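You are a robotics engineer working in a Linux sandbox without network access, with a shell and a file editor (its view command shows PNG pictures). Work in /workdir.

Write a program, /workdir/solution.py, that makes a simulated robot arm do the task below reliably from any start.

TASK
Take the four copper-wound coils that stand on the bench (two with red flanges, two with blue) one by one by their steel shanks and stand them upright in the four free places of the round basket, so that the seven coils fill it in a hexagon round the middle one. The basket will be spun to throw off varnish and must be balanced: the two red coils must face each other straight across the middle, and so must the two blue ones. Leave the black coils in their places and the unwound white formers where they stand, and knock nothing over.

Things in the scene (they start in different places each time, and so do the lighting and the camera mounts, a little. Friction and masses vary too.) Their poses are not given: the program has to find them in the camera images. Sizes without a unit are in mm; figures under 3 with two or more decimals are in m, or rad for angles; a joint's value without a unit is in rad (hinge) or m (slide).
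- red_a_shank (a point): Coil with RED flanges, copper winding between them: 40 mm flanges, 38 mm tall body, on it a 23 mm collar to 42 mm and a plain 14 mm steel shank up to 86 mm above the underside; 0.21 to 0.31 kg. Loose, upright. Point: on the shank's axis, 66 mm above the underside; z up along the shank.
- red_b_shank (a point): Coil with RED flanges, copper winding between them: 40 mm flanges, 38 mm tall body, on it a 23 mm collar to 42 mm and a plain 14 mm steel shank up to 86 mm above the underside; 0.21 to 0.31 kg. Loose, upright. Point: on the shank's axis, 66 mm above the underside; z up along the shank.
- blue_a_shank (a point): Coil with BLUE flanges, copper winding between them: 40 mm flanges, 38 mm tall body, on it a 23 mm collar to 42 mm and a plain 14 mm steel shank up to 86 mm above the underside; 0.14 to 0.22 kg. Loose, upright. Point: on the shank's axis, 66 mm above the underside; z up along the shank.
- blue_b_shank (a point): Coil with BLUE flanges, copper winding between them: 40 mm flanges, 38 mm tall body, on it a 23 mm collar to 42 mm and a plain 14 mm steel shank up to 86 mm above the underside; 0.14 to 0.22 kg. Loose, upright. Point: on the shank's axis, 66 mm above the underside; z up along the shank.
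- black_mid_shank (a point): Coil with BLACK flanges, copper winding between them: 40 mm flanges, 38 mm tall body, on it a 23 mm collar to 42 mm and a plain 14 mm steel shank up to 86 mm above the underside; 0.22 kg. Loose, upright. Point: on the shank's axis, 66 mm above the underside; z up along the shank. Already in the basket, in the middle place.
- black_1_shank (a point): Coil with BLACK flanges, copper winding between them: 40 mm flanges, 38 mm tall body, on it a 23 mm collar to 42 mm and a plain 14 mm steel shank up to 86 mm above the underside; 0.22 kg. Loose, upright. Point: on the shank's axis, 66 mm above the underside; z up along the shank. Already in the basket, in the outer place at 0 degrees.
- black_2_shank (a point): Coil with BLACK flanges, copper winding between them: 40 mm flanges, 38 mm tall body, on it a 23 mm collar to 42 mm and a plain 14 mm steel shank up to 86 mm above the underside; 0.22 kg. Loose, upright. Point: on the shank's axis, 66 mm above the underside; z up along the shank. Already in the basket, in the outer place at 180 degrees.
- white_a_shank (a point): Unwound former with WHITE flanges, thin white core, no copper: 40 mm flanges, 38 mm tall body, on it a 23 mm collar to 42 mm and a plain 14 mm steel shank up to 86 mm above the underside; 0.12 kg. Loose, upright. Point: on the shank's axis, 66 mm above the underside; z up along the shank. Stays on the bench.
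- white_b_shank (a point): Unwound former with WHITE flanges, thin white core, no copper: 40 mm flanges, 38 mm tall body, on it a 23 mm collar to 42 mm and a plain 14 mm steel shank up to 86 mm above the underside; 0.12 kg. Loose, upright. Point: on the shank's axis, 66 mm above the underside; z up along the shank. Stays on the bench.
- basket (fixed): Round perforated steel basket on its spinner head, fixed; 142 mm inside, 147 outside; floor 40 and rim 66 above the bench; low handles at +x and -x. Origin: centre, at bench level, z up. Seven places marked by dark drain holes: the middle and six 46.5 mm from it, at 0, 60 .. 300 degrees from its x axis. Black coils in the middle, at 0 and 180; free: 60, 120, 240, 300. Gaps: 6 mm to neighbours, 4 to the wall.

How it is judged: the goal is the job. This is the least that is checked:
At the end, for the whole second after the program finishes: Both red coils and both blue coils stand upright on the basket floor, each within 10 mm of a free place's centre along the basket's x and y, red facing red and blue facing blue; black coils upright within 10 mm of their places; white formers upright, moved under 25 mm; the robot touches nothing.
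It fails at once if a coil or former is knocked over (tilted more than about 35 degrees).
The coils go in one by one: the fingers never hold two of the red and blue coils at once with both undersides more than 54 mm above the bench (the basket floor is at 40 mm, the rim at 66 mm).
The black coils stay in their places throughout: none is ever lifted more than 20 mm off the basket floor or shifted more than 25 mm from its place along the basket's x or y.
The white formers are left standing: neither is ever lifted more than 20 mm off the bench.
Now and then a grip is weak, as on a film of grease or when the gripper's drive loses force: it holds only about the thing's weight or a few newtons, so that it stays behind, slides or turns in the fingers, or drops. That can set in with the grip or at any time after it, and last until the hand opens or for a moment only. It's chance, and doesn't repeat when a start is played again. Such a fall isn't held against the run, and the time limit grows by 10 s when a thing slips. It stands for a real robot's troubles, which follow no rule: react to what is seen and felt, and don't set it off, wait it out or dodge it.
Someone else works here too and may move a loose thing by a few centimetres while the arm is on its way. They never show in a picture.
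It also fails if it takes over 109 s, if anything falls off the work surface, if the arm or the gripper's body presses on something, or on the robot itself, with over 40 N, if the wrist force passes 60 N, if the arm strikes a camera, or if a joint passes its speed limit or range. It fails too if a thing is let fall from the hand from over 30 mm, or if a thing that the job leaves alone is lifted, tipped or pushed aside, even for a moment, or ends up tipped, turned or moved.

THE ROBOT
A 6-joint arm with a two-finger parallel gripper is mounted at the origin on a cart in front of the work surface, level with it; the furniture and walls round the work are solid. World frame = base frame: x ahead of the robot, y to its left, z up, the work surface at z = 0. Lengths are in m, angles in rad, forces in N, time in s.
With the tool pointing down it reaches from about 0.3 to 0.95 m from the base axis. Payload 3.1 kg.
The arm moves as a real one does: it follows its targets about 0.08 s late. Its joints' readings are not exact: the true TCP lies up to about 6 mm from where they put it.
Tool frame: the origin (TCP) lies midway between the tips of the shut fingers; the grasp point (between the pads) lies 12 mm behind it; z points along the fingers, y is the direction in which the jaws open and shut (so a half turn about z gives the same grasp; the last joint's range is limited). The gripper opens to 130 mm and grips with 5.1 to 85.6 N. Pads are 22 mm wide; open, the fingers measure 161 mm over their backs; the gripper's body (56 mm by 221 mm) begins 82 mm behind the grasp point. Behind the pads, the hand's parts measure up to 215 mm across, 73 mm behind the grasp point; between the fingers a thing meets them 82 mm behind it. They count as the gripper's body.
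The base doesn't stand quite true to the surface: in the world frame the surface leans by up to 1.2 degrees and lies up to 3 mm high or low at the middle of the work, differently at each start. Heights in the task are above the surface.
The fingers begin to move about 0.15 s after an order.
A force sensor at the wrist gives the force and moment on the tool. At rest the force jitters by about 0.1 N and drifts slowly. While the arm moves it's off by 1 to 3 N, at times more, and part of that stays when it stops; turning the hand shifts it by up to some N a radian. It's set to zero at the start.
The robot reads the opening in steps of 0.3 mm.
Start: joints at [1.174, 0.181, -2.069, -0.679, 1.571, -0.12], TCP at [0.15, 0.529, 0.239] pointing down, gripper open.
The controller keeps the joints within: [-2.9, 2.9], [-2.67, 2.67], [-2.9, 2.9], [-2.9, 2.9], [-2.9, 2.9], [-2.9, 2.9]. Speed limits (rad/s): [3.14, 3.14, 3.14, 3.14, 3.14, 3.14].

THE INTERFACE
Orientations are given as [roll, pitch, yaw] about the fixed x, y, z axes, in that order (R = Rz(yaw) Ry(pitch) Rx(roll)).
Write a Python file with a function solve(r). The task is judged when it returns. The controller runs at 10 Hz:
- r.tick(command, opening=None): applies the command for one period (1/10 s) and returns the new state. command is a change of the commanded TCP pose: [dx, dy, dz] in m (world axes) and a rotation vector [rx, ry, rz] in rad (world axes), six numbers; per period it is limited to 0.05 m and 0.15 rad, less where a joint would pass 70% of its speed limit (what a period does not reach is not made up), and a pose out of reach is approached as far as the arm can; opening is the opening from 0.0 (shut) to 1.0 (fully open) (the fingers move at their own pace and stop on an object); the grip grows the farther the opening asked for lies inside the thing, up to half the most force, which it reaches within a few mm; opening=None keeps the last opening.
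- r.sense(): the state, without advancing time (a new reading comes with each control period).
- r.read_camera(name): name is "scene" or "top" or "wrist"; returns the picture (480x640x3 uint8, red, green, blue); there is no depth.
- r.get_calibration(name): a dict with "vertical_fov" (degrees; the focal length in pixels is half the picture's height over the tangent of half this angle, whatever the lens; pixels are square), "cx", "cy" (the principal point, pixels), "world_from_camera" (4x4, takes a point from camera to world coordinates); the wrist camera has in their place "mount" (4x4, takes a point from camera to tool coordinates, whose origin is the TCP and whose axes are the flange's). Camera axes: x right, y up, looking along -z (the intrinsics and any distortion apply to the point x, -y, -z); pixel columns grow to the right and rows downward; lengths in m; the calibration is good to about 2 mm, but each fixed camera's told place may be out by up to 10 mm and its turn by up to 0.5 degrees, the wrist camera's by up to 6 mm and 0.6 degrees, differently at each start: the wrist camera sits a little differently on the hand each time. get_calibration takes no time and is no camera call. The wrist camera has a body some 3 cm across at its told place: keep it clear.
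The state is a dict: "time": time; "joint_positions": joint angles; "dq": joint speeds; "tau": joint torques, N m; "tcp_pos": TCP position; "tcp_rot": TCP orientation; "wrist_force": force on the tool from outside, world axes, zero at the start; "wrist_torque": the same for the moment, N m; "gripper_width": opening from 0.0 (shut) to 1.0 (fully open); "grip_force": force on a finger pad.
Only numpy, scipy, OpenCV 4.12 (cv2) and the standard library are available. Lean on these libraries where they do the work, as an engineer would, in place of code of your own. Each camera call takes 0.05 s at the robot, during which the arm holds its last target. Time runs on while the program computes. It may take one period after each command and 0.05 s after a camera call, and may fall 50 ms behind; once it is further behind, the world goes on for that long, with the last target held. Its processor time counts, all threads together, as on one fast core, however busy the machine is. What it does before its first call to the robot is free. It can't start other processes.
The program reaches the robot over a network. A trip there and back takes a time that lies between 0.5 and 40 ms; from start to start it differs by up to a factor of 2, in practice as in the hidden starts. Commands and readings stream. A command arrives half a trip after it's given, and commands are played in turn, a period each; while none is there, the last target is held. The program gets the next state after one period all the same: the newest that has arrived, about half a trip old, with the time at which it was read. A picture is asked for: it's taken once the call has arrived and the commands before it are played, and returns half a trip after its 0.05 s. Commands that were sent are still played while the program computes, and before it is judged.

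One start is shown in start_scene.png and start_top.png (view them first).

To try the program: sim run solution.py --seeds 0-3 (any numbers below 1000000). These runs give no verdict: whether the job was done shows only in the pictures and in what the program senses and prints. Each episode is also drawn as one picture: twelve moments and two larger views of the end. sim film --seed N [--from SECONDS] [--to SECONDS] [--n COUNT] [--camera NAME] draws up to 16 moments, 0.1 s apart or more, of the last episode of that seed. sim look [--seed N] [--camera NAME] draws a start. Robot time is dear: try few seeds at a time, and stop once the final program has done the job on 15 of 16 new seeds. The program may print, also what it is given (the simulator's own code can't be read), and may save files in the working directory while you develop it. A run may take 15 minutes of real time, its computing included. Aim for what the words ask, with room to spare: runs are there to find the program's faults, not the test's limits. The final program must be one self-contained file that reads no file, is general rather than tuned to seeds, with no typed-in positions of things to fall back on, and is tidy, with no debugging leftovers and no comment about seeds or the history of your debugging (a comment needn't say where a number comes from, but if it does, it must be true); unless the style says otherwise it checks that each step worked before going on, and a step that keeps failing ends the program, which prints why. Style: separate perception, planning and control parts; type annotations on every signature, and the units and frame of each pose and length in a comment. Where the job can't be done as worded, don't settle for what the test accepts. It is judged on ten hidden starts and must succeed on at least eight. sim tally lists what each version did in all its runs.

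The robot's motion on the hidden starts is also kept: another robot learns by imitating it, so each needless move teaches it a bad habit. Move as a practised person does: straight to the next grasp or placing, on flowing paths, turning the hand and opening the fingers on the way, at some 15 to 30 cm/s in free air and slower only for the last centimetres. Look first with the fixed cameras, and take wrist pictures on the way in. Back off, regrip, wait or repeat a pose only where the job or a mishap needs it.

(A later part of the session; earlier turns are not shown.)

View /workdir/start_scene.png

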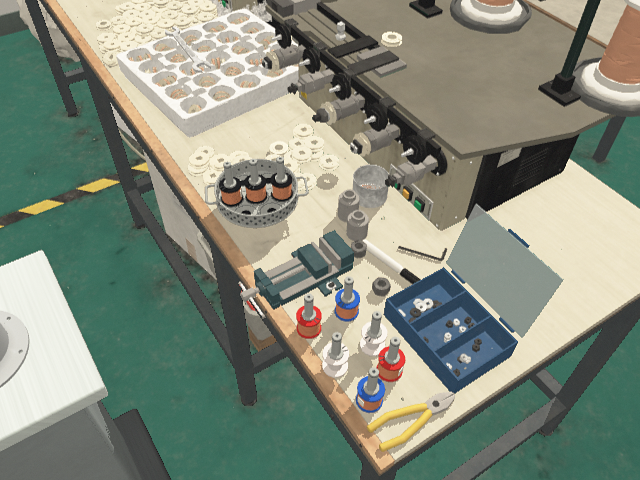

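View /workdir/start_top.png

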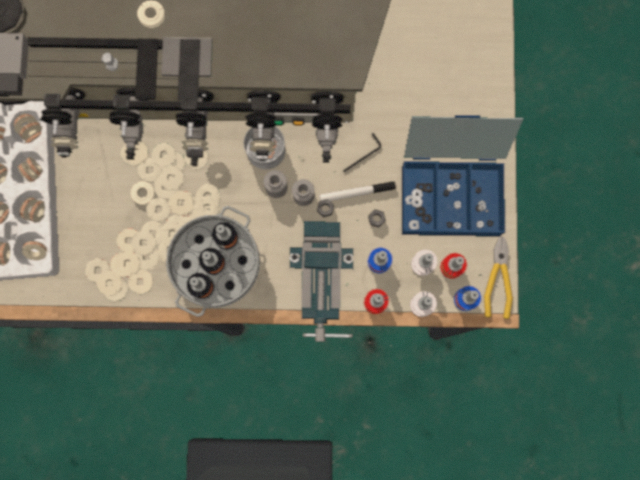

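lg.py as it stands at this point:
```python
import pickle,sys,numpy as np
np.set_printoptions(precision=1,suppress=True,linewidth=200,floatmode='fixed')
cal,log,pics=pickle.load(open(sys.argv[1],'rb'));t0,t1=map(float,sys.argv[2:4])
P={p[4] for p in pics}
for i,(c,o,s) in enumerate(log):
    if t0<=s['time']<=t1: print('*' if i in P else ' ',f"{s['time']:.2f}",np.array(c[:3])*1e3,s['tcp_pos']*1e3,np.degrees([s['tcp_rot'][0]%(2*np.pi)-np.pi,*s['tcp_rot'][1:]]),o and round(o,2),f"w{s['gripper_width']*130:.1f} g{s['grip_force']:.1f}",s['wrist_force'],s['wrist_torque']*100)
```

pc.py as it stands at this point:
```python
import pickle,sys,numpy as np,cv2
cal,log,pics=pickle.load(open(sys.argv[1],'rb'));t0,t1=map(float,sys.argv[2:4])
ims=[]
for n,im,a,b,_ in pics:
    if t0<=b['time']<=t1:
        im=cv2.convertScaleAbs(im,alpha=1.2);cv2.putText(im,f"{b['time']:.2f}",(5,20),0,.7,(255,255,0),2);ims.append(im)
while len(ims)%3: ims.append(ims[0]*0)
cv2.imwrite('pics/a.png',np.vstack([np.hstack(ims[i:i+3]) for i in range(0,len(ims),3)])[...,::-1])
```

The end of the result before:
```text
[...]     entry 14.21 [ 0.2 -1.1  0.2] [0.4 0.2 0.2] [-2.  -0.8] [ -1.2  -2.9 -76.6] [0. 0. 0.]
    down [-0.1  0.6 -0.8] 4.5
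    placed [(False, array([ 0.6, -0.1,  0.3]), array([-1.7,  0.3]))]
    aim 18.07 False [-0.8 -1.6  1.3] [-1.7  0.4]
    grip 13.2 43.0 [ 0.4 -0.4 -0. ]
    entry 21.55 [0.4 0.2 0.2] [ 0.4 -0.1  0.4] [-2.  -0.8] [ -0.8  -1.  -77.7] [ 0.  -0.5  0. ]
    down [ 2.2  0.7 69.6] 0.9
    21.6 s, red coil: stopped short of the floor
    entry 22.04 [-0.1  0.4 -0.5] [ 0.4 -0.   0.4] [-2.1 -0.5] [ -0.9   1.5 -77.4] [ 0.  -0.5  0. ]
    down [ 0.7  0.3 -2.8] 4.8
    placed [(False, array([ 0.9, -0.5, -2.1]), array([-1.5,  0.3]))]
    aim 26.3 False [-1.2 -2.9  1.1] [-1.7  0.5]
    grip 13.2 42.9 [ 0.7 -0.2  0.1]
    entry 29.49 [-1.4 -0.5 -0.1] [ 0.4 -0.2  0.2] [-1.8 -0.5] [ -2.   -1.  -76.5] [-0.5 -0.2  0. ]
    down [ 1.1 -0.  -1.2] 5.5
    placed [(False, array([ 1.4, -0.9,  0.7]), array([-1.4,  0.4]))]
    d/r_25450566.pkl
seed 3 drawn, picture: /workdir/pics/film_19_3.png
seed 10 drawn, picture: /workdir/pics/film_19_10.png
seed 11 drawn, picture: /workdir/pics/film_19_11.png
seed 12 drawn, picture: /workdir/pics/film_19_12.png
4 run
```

```bash
cd /workdir; python3 lg.py d/r_25478471.pkl 15.7 18.6;python3 lg.py d/r_25478471.pkl 22.7 25; python3 pc.py d/r_25478471.pkl 9 33; cat > t6.py <<'E'
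import pickle,glob,numpy as np
a=[]
for f in glob.glob('d/r_*'):
    cal,log,pics=pickle.load(open(f,'rb'));F=np.array([l[2]['wrist_force'][2] for l in log]);P={p[4] for p in pics}
    for i in range(8,len(log)):
        if log[i][0][2]<-.003 and log[i][2]['tcp_pos'][2]<.19 and abs(log[i][0][1])<.004: a.append((F[i]-np.median(F[i-6:i]),i in P))
a=np.array(a)
for k in(0,1): print(k,(a[:,1]==k).sum(),np.percentile(a[a[:,1]==k,0],[50,90,99,100]))
E
python3 t6.py
```

View /workdir/pics/a.png

```text
  15.79 [ 1.8 25.9 -9.7] [554.7 -16.4 217.0] [-0.0 -0.1 -0.3] None w12.9 g42.8 [-0.2 -0.8  0.5] [-3.8 -0.3  0.4]
  15.89 [  1.1  16.2 -15.6] [556.6  12.0 208.2] [ 0.3 -0.2 -0.1] None w12.9 g42.8 [-1.9  2.2  0.3] [39.8  2.6  1.5]
  15.99 [  0.4   5.8 -16.0] [557.5  29.1 193.3] [ 0.3 -0.1 -0.0] None w12.9 g42.8 [ 0.6  3.3 -3.0] [31.4 -1.9  1.1]
  16.09 [ 0.1  0.8 -9.8] [557.4  36.3 177.4] [ 0.3  0.1 -0.1] None w12.9 g42.8 [-0.6  3.4 -4.3] [14.4 -0.1 -1.3]
* 16.28 [  0.3  -0.4 -12.2] [558.3  36.8 165.0] [ 0.1 -0.1 -0.1] None w12.9 g42.8 [-0.0 -0.2  0.4] [-0.3 -2.2  0.3]
  16.38 [  0.2  -0.3 -12.5] [559.0  35.5 155.2] [-0.1 -0.2 -0.1] None w12.9 g42.8 [ 0.3  0.8 -2.4] [-0.2  0.7  1.4]
  16.48 [  0.0  -0.0 -10.7] [558.7  34.7 142.2] [-0.1 -0.0 -0.1] None w12.9 g42.8 [-1.8  0.1 -2.4] [-1.3 -1.1  0.8]
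  16.58 [-0.1  0.1 -7.9] [558.6  34.4 131.3] [-0.1  0.0 -0.2] None w12.9 g42.8 [ 0.1  0.6 -3.3] [ 1.1 -0.4  0.6]
  16.68 [-0.1  0.2 -6.7] [558.7  34.5 123.0] [-0.1 -0.0 -0.1] None w12.9 g42.8 [-0.7  0.9 -2.2] [-3.1 -4.2 -0.1]
  16.78 [-0.1  0.2 -6.7] [558.7  34.1 116.0] [-0.2 -0.0 -0.1] None w12.9 g42.8 [-1.2 -0.2 -2.6] [-8.7 -1.3  1.3]
  16.88 [-0.1  0.3 -6.7] [558.6  34.5 109.0] [-0.1 -0.0 -0.1] None w12.9 g42.8 [ 0.6  1.4 -2.1] [-3.9 -1.8 -0.1]
  16.98 [-0.1  0.2 -4.9] [558.4  35.0 102.2] [-0.1  0.0 -0.0] None w12.9 g42.8 [-0.5 -0.0 -3.5] [-2.1 -2.1 -0.2]
  17.08 [-0.0  0.0 -2.4] [558.1  35.5  97.0] [-0.0  0.0  0.0] None w12.9 g42.8 [-0.7  0.3 -3.5] [-1.3 -1.3 -0.7]
  17.18 [ 0.1 -0.1 -1.4] [558.2  35.9  94.4] [-0.0  0.0  0.0] None w12.9 g42.8 [-0.3 -0.1 -3.0] [-0.4 -2.4  1.0]
  17.28 [ 0.0 -0.2 -1.4] [558.4  36.0  93.0] [-0.0 -0.0  0.1] None w12.9 g42.8 [-0.7  0.4 -2.2] [-1.8 -2.2  2.2]
  17.38 [-0.0 -0.2 -1.4] [558.4  36.0  91.6] [-0.0 -0.0  0.1] None w12.9 g42.8 [-0.8  0.5 -2.7] [-1.1 -2.0  1.9]
  17.48 [-0.0 -0.2 -1.4] [559.5  36.0  91.4] [-0.0 -0.2  0.1] None w12.9 g42.8 [-1.9  0.7  5.9] [-2.1 29.6 -1.3]
  17.58 [-0.3 -0.2  2.3] [560.3  36.0  91.3] [-0.0 -0.4  0.1] 0.26 w12.9 g42.8 [-1.7  1.1  8.2] [-8.9 31.1 -0.0]
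* 17.78 [0.0 0.0 0.0] [558.6  36.0  90.3] [-0.0 -0.1  0.1] 0.26 w29.6 g0.0 [-0.2 -0.0  0.6] [-9.2  1.8  1.9]
  17.88 [0.0 0.0 3.2] [557.9  36.0  90.2] [-0.0  0.0  0.1] None w33.3 g0.0 [-0.4  0.2  0.3] [-2.2  0.6  1.5]
  17.98 [0.0 0.0 9.3] [556.3  36.1  92.7] [0.0 0.2 0.1] None w33.9 g0.0 [-0.9  0.0 -1.2] [-3.9  2.3 -0.8]
  18.08 [ 0.0  0.0 15.6] [555.9  35.9 101.5] [0.0 0.3 0.1] None w33.9 g0.0 [-1.3  0.2 -0.6] [-1.2 -3.3 -1.0]
  18.18 [ 0.1 -0.0 18.4] [556.4  35.8 116.7] [0.0 0.2 0.1] None w33.9 g0.0 [-0.2 -0.4  0.2] [-3.0  0.3  0.8]
  18.28 [ 0.1 -0.0 12.6] [557.1  35.8 134.7] [0.0 0.1 0.1] None w33.9 g0.0 [-1.3 -0.0  0.3] [-1.2 -1.2  1.5]
* 18.48 [-1.8 -8.0  7.8] [556.8  36.3 150.1] [0.1 0.1 0.3] 0.26 w33.9 g0.0 [-0.1  0.8 -1.9] [-1.5 -2.4 -0.3]
  18.58 [ -3.8 -16.9   4.1] [555.4  30.2 156.0] [0.3 0.1 0.3] 0.26 w33.9 g0.0 [-1.5  3.5  1.3] [15.1 -5.8  1.9]
  22.77 [  0.8   5.8 -16.0] [514.6 -40.4 193.6] [ 0.1 -0.1 -0.1] None w12.9 g42.8 [-0.6  1.8 -1.9] [25.2 -2.1  0.9]
  22.88 [ 0.1  0.8 -9.8] [515.1 -33.2 177.8] [ 0.2  0.0 -0.1] None w12.9 g42.8 [-0.7  1.4 -2.9] [11.1 -1.8  1.8]
* 23.07 [ -0.6   0.2 -12.9] [516.0 -32.6 165.3] [-0.0 -0.2 -0.1] None w12.9 g42.8 [-0.8  0.5  2.0] [-2.8 -5.0  0.8]
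  23.17 [ -0.5   0.2 -13.2] [515.6 -33.4 154.8] [-0.2 -0.1 -0.1] None w13.2 g32.0 [-1.5  1.2 -1.3] [-0.9  1.7  0.8]
  23.27 [ -0.0   0.0 -11.5] [514.6 -33.7 141.3] [-0.2 -0.0 -0.2] None w12.9 g42.8 [ 0.2 -0.4 -2.2] [ 0.3 -0.4 -0.3]
  23.37 [ 0.0  0.0 -8.2] [514.3 -34.6 129.6] [-0.2  0.0 -0.3] None w12.9 g42.8 [ 0.4  0.5 -1.5] [-1.5 -1.2  0.1]
  23.47 [ 0.0  0.0 -6.7] [514.5 -33.7 121.0] [-0.0 -0.0 -0.2] None w12.9 g42.8 [ 0.2  1.2 -1.0] [ 0.6 -1.0  2.0]
  23.57 [ 0.0  0.0 -6.7] [514.7 -33.5 114.0] [ 0.0 -0.1 -0.2] None w12.9 g42.8 [-0.0  0.4 -1.2] [-1.2 -0.9  2.7]
  23.67 [-0.1  0.2 -6.7] [514.5 -34.0 107.1] [-0.1 -0.0 -0.1] None w12.9 g42.8 [-0.8  0.6 -1.0] [-3.5 -2.6 -0.0]
  23.77 [-0.1  0.3 -4.8] [514.2 -34.0 100.3] [-0.2  0.0 -0.0] None w12.9 g42.8 [-1.1  1.1 -0.8] [-3.2 -1.6  0.4]
  23.87 [-0.0  0.3 -2.4] [514.9 -33.3  96.2] [-0.2 -0.1  0.0] None w12.9 g42.8 [-1.7  0.7  8.5] [-9.9 23.4 -3.1]
  23.97 [-0.2  0.1  3.5] [517.1 -33.3  96.2] [-0.3 -0.6  0.1] 0.26 w12.9 g42.8 [-1.9  0.4 14.4] [-10.4  33.0   0.2]
* 24.17 [0.0 0.0 0.0] [514.5 -32.4  95.2] [-0.1 -0.1  0.1] 0.26 w29.6 g0.0 [-0.7  0.6  0.1] [-1.7  0.3  1.2]
  24.27 [0.0 0.0 4.3] [513.8 -32.2  95.2] [-0.1  0.1  0.1] None w33.3 g0.0 [-0.6  0.1 -1.1] [-2.9 -1.9  0.6]
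  24.37 [ 0.0  0.0 12.5] [511.8 -31.7  98.5] [0.0 0.3 0.1] None w33.9 g0.0 [-1.5  1.3 -3.1] [-0.5  3.2  0.9]
  24.47 [ 0.0  0.0 19.9] [511.6 -31.6 110.2] [0.0 0.3 0.1] None w33.9 g0.0 [-0.9  2.5 -1.0] [-2.7 -0.3  1.3]
  24.57 [ 0.1 -0.2 15.2] [512.4 -31.7 129.0] [-0.0  0.2  0.1] None w33.9 g0.0 [-0.7  0.7  2.1] [-2.4 -2.8  0.2]
* 24.77 [-1.2 -9.1  8.8] [512.6 -30.5 147.4] [0.1 0.1 0.3] 0.26 w33.9 g0.0 [-1.1  1.3 -0.6] [-2.9  2.5  0.7]
  24.87 [ -2.6 -17.8   4.4] [512.0 -37.7 154.2] [0.3 0.1 0.4] 0.26 w33.9 g0.0 [-1.6  2.2  0.6] [18.1 -1.2  1.3]
  24.97 [ -3.5 -24.8   2.4] [510.5 -55.6 159.9] [ 0.2 -0.0  0.4] 0.26 w33.9 g0.0 [-2.0  1.8  1.0] [12.3 -1.1  1.7]
0 786 [-0.5264639   0.56917083  1.78730286  7.10533246]
1 101 [2.10238824 2.97443878 3.90537356 4.56015236]
```

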